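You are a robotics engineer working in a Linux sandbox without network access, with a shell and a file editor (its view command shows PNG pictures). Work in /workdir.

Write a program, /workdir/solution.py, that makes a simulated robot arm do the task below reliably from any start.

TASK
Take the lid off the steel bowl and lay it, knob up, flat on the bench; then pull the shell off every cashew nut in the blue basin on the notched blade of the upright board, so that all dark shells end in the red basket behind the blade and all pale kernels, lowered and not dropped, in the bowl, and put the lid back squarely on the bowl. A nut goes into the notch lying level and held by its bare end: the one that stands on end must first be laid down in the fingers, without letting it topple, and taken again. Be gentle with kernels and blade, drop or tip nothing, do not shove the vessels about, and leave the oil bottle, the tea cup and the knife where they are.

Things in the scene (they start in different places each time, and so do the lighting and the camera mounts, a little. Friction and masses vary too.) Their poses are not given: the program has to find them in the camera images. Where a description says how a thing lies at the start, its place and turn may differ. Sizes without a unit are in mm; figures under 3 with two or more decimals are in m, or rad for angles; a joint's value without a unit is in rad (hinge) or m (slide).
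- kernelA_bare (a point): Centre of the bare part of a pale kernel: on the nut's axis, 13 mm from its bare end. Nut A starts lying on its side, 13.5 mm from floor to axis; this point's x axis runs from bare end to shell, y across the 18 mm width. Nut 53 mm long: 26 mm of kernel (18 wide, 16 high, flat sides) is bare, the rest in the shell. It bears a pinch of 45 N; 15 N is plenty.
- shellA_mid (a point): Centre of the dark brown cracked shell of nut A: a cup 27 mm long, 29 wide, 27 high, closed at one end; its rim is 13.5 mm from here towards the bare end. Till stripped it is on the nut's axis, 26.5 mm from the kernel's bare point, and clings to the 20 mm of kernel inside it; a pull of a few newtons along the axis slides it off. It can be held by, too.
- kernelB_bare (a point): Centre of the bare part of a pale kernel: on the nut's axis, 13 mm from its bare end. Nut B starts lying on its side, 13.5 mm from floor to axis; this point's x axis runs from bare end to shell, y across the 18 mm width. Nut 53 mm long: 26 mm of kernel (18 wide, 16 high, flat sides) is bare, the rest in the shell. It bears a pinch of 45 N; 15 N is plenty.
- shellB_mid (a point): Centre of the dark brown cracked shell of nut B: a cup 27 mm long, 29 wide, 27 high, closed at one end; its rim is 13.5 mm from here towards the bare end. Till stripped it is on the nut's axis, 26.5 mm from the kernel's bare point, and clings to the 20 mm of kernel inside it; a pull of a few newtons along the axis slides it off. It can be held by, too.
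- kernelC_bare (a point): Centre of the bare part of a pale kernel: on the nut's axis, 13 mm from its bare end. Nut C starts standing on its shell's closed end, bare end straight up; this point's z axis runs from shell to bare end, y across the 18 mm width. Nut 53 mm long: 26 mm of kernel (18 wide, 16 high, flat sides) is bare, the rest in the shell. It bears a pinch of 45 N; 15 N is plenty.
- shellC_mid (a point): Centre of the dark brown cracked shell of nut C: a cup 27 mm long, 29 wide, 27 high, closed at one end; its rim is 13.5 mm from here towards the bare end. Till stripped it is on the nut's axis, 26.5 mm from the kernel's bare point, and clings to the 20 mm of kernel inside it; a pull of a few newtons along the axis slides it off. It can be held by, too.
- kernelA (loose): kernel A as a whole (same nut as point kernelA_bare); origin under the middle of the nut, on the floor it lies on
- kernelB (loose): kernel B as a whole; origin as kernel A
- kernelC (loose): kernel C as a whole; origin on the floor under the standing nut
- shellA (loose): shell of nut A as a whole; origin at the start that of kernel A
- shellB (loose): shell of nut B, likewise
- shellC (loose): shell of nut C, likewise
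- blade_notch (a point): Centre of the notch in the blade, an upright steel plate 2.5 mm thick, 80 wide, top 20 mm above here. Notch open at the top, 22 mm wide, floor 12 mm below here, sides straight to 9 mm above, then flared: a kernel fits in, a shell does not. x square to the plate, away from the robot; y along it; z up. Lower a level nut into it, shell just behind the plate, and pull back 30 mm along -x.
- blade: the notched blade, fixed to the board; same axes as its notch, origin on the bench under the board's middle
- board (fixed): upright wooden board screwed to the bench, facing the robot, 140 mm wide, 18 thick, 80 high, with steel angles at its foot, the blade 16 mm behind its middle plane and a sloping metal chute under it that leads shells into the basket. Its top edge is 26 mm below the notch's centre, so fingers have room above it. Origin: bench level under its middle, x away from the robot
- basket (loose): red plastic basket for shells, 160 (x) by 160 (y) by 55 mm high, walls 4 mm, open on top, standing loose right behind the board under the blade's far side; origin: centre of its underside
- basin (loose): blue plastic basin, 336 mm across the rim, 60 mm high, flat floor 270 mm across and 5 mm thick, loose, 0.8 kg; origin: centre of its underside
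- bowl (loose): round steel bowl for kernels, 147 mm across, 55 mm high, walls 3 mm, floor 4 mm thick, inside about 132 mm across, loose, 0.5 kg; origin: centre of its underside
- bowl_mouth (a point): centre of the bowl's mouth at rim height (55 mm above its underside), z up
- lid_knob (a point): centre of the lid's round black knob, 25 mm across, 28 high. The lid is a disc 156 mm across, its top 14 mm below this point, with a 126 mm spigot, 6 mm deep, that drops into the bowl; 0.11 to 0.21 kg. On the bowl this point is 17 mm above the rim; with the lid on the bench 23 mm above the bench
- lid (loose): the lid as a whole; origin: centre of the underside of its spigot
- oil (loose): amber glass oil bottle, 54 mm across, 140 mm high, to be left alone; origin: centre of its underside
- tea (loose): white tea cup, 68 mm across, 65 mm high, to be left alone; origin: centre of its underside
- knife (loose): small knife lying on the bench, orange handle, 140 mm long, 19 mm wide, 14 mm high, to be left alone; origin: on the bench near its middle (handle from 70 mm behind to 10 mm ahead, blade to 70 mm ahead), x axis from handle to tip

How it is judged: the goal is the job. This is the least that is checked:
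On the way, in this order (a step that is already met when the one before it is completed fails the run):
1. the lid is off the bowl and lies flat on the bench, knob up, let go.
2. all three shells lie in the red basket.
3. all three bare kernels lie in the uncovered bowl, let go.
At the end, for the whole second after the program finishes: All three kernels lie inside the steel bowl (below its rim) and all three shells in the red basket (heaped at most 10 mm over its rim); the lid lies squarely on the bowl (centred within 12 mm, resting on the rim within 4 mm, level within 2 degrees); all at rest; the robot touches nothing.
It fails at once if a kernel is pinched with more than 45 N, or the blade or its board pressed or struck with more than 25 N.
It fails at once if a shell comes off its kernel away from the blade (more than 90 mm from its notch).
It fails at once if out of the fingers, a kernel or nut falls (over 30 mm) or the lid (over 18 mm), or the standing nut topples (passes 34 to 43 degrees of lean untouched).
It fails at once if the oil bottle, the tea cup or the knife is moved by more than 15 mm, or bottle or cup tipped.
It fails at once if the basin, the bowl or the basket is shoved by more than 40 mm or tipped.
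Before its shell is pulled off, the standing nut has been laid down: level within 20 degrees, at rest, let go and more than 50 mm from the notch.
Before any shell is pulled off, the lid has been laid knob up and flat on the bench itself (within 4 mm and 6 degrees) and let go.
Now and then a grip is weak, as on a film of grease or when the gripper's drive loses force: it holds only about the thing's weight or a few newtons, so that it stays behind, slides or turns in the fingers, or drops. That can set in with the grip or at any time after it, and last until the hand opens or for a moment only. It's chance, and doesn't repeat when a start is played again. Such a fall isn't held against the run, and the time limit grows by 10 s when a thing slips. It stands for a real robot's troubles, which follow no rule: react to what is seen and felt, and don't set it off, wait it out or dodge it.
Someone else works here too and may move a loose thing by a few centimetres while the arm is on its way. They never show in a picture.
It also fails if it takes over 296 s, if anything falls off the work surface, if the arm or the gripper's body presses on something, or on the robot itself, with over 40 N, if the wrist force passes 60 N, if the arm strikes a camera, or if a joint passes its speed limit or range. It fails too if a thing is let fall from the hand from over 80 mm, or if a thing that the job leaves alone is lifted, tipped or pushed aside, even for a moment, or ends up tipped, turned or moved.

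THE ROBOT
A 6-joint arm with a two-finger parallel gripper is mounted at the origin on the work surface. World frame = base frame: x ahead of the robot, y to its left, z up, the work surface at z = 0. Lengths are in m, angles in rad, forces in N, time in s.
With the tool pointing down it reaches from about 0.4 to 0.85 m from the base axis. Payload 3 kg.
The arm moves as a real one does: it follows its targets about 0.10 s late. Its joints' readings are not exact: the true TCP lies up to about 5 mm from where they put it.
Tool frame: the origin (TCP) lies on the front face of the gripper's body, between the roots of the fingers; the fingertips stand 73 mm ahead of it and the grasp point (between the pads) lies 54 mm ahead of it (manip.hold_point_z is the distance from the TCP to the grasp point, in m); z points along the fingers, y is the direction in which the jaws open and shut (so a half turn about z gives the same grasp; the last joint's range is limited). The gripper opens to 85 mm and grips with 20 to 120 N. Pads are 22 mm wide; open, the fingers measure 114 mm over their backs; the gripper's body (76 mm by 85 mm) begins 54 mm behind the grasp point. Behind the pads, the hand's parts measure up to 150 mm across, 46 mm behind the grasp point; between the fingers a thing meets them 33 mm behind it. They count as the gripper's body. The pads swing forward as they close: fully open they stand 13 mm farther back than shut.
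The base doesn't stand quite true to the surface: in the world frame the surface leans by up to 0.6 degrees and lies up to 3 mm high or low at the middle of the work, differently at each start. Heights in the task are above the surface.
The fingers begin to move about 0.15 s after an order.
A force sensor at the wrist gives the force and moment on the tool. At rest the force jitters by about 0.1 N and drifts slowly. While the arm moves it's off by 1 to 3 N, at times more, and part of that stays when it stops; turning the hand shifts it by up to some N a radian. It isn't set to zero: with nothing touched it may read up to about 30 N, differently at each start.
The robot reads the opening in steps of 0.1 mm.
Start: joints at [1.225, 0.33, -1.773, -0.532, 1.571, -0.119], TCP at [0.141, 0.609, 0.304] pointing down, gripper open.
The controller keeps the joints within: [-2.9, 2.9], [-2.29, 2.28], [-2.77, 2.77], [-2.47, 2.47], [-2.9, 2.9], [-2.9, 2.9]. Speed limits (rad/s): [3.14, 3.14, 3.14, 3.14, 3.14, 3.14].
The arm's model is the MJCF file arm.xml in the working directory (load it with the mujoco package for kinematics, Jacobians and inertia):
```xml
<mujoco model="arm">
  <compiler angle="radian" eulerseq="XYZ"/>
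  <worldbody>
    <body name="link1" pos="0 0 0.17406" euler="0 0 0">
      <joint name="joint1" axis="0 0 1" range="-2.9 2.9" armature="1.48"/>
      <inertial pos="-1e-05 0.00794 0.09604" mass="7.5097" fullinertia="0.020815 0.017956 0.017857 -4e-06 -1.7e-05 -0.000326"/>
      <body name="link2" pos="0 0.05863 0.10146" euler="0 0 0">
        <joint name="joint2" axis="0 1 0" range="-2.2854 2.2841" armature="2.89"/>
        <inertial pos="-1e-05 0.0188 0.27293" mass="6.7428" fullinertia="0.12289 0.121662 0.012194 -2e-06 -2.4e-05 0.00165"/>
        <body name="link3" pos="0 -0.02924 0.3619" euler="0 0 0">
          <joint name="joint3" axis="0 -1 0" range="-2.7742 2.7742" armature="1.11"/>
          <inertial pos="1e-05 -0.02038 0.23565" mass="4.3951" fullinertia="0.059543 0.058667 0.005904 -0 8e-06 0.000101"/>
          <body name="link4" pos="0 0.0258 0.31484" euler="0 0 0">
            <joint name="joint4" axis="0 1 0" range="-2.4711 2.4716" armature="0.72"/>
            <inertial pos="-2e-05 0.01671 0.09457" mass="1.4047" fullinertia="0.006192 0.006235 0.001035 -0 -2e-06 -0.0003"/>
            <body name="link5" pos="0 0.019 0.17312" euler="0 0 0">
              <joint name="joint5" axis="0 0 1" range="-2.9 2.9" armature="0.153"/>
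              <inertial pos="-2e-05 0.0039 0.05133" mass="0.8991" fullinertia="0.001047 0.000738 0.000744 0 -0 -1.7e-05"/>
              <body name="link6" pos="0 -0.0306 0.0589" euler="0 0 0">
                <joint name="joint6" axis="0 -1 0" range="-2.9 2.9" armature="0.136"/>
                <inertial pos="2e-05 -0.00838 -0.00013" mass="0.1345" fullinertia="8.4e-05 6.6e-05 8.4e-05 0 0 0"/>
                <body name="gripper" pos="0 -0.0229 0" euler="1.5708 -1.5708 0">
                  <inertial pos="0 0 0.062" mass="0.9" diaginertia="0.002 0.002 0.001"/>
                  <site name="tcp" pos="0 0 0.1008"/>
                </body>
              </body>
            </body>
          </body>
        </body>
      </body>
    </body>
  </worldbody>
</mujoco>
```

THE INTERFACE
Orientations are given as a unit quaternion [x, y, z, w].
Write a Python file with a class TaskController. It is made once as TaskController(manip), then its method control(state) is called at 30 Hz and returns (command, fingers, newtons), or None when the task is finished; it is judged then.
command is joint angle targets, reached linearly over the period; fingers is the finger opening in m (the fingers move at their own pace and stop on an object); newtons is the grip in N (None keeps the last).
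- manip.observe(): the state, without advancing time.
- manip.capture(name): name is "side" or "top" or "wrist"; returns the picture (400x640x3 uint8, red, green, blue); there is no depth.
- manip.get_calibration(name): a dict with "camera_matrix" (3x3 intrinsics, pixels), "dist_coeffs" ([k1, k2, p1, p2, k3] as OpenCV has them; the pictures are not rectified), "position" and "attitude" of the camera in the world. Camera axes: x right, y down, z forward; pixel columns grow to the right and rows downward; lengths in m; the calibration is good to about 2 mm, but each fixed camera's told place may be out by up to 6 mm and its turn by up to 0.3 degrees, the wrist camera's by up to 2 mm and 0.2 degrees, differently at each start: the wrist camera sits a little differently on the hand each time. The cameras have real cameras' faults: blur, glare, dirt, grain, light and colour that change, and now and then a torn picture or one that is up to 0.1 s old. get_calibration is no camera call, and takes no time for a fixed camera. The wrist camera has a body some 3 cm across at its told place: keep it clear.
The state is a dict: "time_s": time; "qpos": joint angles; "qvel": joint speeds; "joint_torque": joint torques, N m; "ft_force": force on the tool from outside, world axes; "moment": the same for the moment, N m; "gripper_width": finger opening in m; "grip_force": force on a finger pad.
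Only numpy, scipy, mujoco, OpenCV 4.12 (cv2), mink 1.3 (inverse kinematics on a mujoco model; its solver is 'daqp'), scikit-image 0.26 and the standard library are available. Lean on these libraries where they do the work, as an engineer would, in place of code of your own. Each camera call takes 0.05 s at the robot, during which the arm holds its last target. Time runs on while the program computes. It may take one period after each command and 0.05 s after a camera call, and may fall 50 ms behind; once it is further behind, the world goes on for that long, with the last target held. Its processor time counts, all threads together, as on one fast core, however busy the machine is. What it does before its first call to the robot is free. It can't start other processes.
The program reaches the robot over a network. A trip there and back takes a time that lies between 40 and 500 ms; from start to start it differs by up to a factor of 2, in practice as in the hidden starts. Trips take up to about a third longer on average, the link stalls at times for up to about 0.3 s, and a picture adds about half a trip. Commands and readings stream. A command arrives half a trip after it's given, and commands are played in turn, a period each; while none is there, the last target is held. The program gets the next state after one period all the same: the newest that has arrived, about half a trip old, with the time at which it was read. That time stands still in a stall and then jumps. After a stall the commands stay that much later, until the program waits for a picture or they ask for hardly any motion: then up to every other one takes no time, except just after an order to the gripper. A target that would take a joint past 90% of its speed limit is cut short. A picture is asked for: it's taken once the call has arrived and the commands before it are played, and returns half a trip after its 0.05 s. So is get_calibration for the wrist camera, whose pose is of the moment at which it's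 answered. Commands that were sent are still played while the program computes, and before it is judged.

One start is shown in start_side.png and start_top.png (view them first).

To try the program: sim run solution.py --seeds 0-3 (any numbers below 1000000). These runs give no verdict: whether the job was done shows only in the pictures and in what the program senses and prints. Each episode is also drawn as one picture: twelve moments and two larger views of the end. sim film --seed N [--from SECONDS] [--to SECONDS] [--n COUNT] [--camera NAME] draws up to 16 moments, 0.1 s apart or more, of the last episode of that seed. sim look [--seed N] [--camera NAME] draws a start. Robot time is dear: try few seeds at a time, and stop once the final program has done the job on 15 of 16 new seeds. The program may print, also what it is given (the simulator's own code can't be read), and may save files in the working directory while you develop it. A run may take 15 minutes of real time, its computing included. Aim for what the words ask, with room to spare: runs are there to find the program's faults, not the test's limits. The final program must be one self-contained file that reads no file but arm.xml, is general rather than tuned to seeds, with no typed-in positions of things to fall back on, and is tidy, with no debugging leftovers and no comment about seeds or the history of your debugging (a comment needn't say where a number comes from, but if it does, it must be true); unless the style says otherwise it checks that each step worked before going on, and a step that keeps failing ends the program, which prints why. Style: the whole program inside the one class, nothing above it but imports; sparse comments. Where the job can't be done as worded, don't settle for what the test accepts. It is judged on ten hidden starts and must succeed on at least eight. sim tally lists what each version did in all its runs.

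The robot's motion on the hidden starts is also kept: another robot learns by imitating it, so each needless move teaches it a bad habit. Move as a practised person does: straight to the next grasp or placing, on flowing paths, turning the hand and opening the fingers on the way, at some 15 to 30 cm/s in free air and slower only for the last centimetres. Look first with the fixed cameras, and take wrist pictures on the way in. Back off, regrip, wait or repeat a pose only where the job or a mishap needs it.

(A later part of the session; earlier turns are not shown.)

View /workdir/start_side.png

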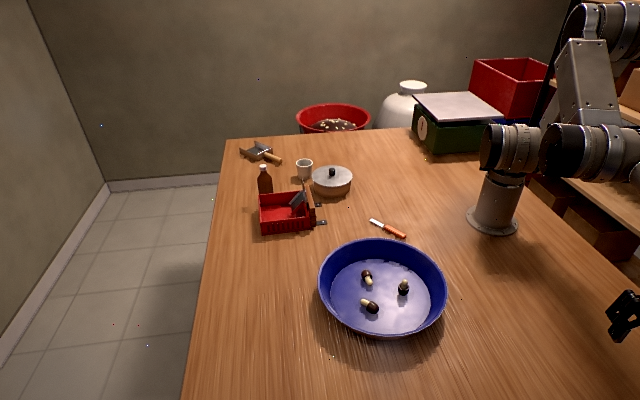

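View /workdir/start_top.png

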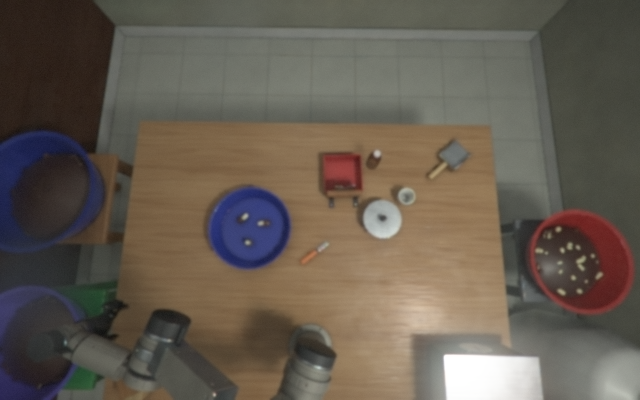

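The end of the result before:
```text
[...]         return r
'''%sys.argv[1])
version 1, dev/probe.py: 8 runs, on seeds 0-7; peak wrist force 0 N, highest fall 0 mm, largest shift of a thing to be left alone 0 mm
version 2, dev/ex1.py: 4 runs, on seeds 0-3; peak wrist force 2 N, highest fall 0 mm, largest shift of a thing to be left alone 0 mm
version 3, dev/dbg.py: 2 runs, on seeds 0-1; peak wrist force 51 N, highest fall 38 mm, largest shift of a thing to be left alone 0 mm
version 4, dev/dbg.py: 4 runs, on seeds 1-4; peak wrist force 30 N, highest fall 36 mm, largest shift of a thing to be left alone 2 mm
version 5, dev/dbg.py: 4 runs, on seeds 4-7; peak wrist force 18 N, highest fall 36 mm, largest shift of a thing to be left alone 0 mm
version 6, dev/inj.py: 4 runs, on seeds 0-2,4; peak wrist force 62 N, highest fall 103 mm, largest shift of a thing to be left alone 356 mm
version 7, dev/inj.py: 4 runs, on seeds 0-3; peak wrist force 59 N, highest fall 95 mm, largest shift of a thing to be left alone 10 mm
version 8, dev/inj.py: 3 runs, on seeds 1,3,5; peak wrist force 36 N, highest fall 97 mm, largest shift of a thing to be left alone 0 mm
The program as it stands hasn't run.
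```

```bash
cd /workdir && cat dev/show.py; python dev/show.py 0.69155 14 38
```

View /workdir/d/v.png

```text
from off import *
def load(k):
    L=pickle.load(open(f'd/run_{k}.pkl','rb')); c=ctl(0); c.cameras=L['cams']; return L,c
def tiles(k,only=None,t0=0,t1=999,zoom=3,S=400):
    L,c=load(k); dr=[]
    for f in L['fits']:
        if only and f['n'] not in only: continue
        w=L['views'][f['i']]
        if not t0<=w[4]<=t1: continue
        v=c.make_view(*w[:4]); r=f['r']
        best=max(f['all'],key=lambda a:a[2]) if f['all'] else None
        it=r if f['n']=='find_nuts' and r else [best[:2]] if best else []
        dr.append(draw(c,v,it,'%.1f %s %s %.2f %dms'%(w[4],f['n'][5:],'ok' if r is not None else 'NONE',best[2] if best else 0,f['cpu']*1000),S=S,zoom=zoom))
    return dr
def plot(k,t0=0,t1=999):
    L,c=load(k); A=np.array(L['log']); A=A[(A[:,0]>=t0)&(A[:,0]<=t1)]; t=A[:,0]
    P=np.array([c.forward(q)[0] for q in A[:,1:7]]); sp=np.r_[0,np.linalg.norm(np.diff(A[:,18:21],axis=0),axis=1)*30]
    rows=[('F',A[:,13:16]-A[0,13:16]),('width mm, grip N',np.c_[A[:,16]*1000,A[:,17]]),('err mm',np.clip((P-A[:,18:21])*1000,-4,4)),('z, speed',np.c_[P[:,2],sp])]
    out=[]
    for n,Y in rows:
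        im=np.full((260,1900,3),255,'u1'); lo,hi=Y.min(),Y.max(); X=lambda t_:((t_-t[0])/(t[-1]-t[0])*1880+10)
        for tt in range(int(t[0])+1,int(t[-1])+1): cv2.line(im,(int(X(tt)),0),(int(X(tt)),260),(225,225,225)); (tt%5==0 or t[-1]-t[0]<20) and cv2.putText(im,str(tt),(int(X(tt)),255),0,.4,(0,0,0))
        y0=int(250-(0-lo)/(hi-lo)*240); cv2.line(im,(0,y0),(1900,y0),(180,180,180))
        for y,col in zip(Y.T,[(220,0,0),(0,150,0),(0,0,220)]): cv2.polylines(im,[np.c_[X(t),250-(y-lo)/(hi-lo)*240].astype('i4')],False,col)
        cv2.putText(im,'%s %.3f..%.3f'%(n,lo,hi),(5,14),0,.5,(0,0,0)); out.append(im)
    for j,(tt,n) in enumerate(L['ev']):
        if t[0]<=tt<=t[-1]: cv2.putText(out[1],n,(int(X(tt)),40+14*(j%4)),0,.4,(120,0,120))
    cv2.imwrite('d/p.png',np.vstack(out)[...,::-1])
if __name__=='__main__':
    a=[float(x) for x in sys.argv[2:]]; sheet(tiles(sys.argv[1],None,*a),5); plot(sys.argv[1],*a)
```

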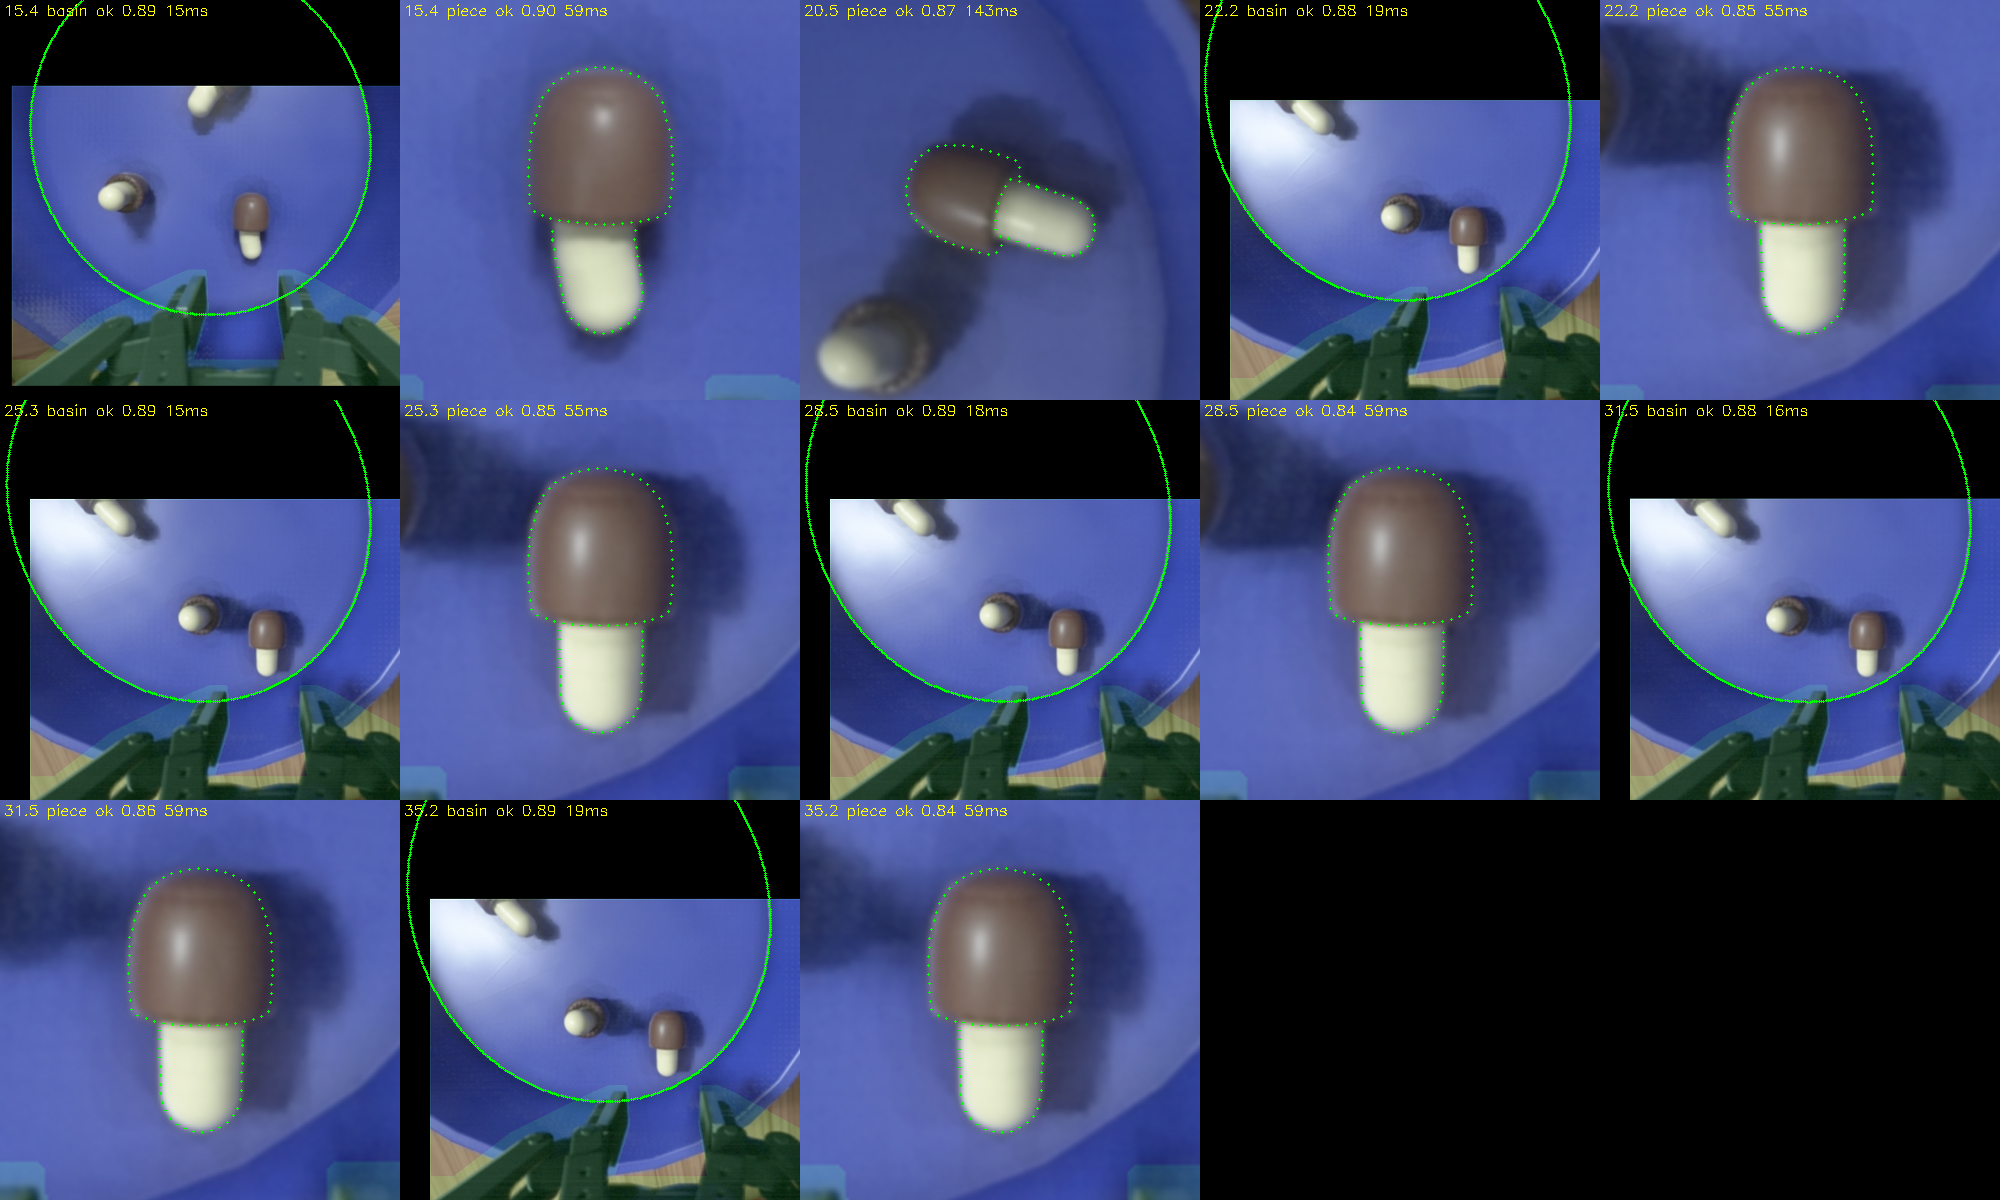

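View /workdir/d/p.png

```bash
cd /workdir && sim film --seed 1 --from 22.5 --to 24.2 --n 8 --camera wrist; sim film --seed 1 --from 22.9 --to 24.2 --n 6 --camera side; ls -t pics | head -3
```

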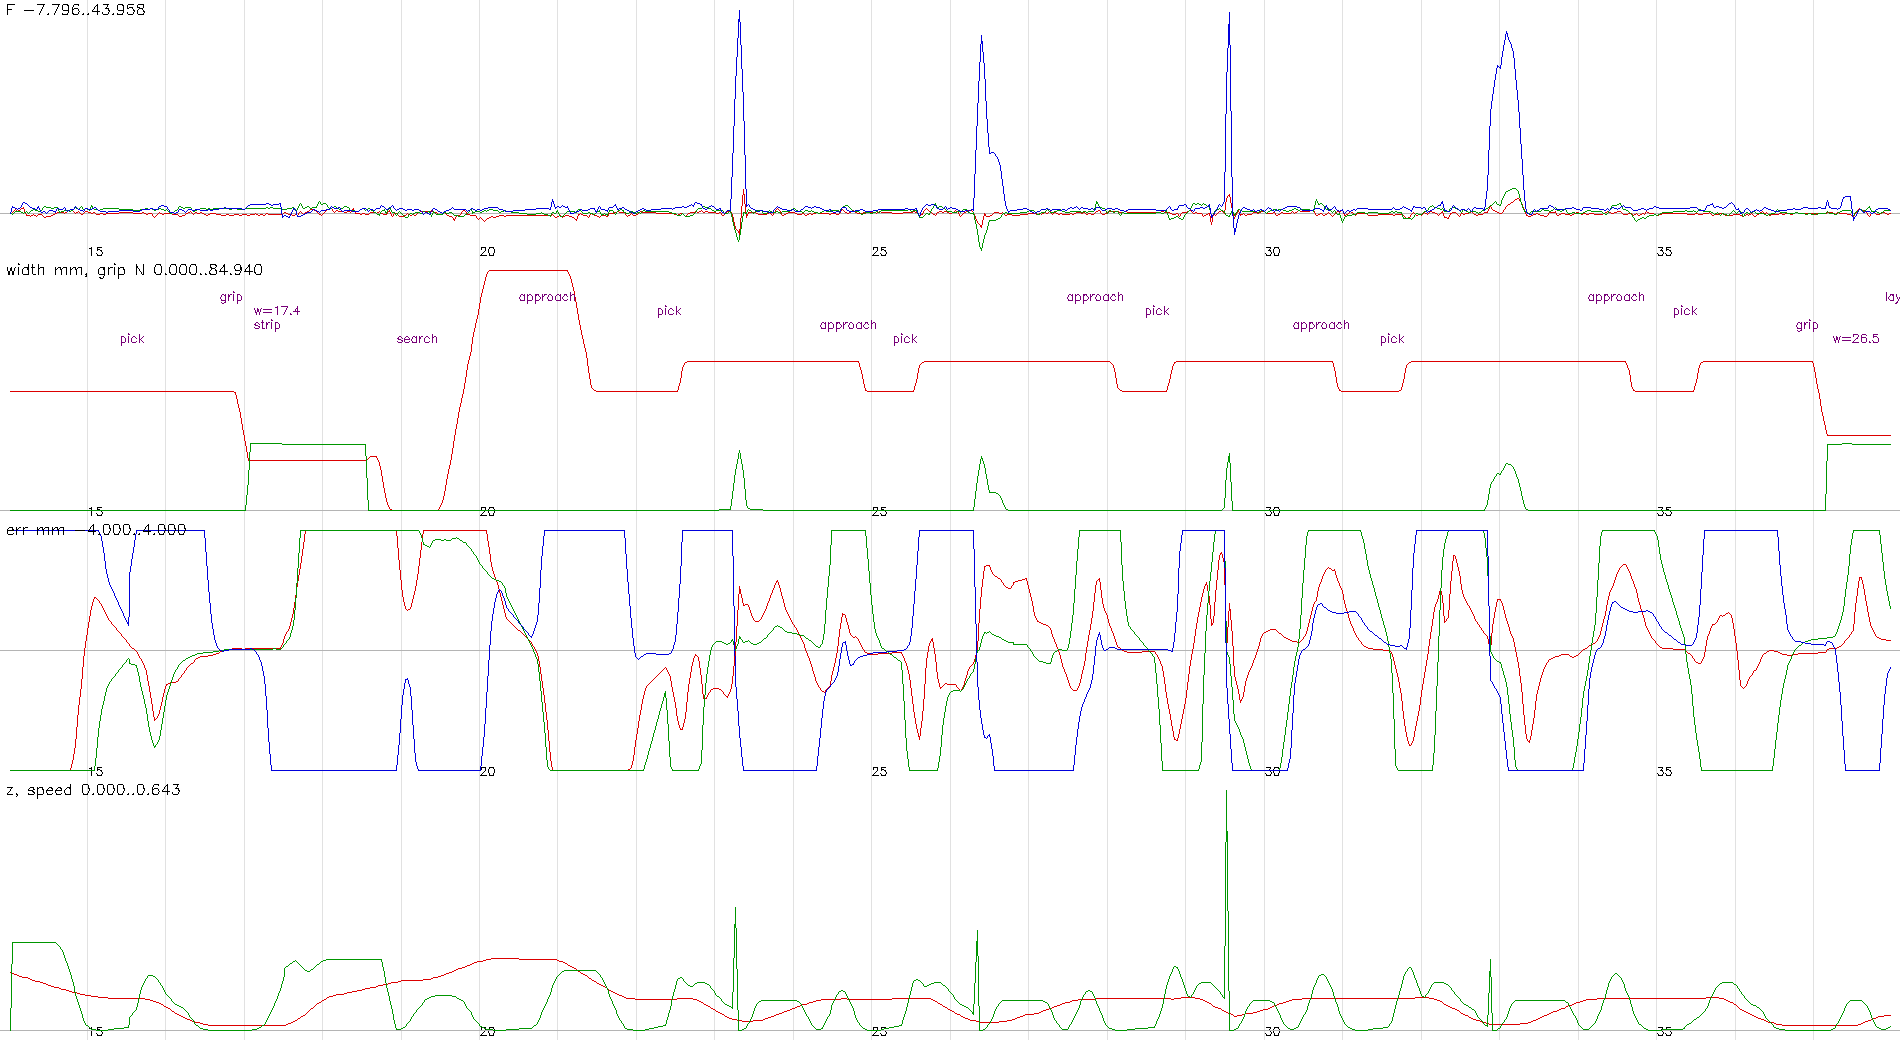

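```text
picture: /workdir/pics/part_4_1.png
picture: /workdir/pics/part_5_1.png
part_5_1.png
part_4_1.png
film_33_5.png
```

```bash
cd /workdir && cat > dev/e6.py <<'E'
import sys; sys.path.insert(0,'dev')
from ed import *
sub('m','''        points += [ring(thing, 0.014, self.RISE[name] + z) for name, thing in avoid for z in (0.012, 0.03)]
''','''        nut = np.vstack([ring((0, 0), r, x)[:, ::-1]
                         for x, r in ((-0.027, 0.009), (-0.013, 0.01), (0, 0.015), (0.012, 0.015), (0.025, 0.012))])
        points += [self.place(nut, other) for _, other in self.nuts]
''')
sub('m','def clearance(self, pose, opening, avoid=()):','def clearance(self, pose, opening):')
sub('m','the bottle and the given nuts','the bottle and waiting nuts')
sub('t','self.clearance(p, opening, self.nuts)','self.clearance(p, opening)')
sub('t','self.clearance(down, opening, self.nuts)','self.clearance(down, opening)')
sub('t','''                self.piece = found
                return
        self.lost = True''','''                self.piece = found
                for i, (kind, other) in enumerate(self.nuts):
                    if self.apart(other, found[1]) < 0.075:
                        self.nuts[i] = next(self.pieces(self.view, other, (kind,), 0.02, 1), self.nuts[i])
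                return
        self.lost = True''')
sub('t','as (hand pose, width, plain), the plainest first.','as (hand pose, width, plain, opening, margin), the best first.')
sub('t','''                    options.append((cost, grasp, width, plain))
''','''                    options += [(cost + extra, grasp, width, plain, width + play, margin) for extra, play, margin in fits]
''')
sub('t','''        options = []
        for along, endwise''','''        fits = (0, self.OPEN - 0.0175, 0.006), (0.7, 0.012, 0.005), (7, 0.01, 0.001), (20, 0.008, -0.003)
        options = []
        for along, endwise''')
between('t','''        options = self.grasps(name, pose)''','''        self.twist = 0.0 if plain''','''        for grasp, width, plain, opening, margin in self.grasps(name, pose):
            if self.clearance(grasp, opening) > margin and self.reachable(grasp):
                break
        else:
            raise RuntimeError("it lies where the hand cannot get at it")
        self.opening = opening
''')
sub('t','''        self.failed_grasps.append(grasp)
        yield from self.reach_in(lined_up, grasp, self.BRISK if straight else self.FAST)
''','''        feel = bool(self.failed_grasps) or margin < 0.005 or not plain and self.apart(pose, self.basin) > 0.075
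        self.failed_grasps.append(grasp)
        yield from self.reach_in(lined_up, grasp, self.BRISK if straight else self.FAST, feel)
''')
sub('t','def reach_in(self, lined_up, grasp, speed):','def reach_in(self, lined_up, grasp, speed, feel=False):')
sub('t','''        if self.apart(grasp, self.basin) < 0.105:
            legs = (grasp + 0.02 * back, self.BRISK * 0.8), (grasp, self.NEAR * 0.8)
        else:
            legs = (grasp + 0.032 * back, self.NEAR), (grasp, self.FEEL * 0.7)
''','''        if feel or self.apart(grasp, self.basin) > 0.105:
            legs = (grasp + 0.032 * back, self.NEAR), (grasp, self.FEEL * 0.7)
        else:
            legs = (grasp + 0.02 * back, self.BRISK * 0.8), (grasp, self.NEAR * 0.8)
''')
sub('t','''            yield from self.glide((lined_up, self.NEAR), blend=0.3)
            raise''','''            self.failed_grasps.append(grasp)
            yield from self.glide((lined_up, self.NEAR), blend=0.3)
            raise''')
sub('dev/dbg.py','''    def lid_is_on(s):''','''    def find_piece(s,v,p,*a):
        r=super().find_piece(v,p,*a)
        if r and s.apart(r[1],p)>.012: print('  piece off by %.0f at %.1f'%(1000*s.apart(r[1],p),s.state['time_s']))
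        return r
    def find_lid(s,v,p):
        r=super().find_lid(v,p)
        if r is not None and s.apart(r,p)>.012: print('  lid off by %.0f at %.1f'%(1000*s.apart(r,p),s.state['time_s']))
        return r
    def find_bowl(s,v):
        r=super().find_bowl(v)
        if r is not None and s.apart(r,s.bowl)>.007: print('  bowl off by %.0f at %.1f'%(1000*s.apart(r,s.bowl),s.state['time_s']))
        return r
    def find_basin(s,v):
        r=super().find_basin(v)
        if r is not None and s.apart(r,s.basin)>.012: print('  basin off by %.0f at %.1f'%(1000*s.apart(r,s.basin),s.state['time_s']))
        return r
    def lid_is_on(s):''')
E
python dev/e6.py; python dev/show.py 0.65791 0 16; sim film --seed 3 --from 7.5 --to 13 --n 8 --camera side
```

View /workdir/d/v.png

```text
picture: /workdir/pics/part_6_3.png
```

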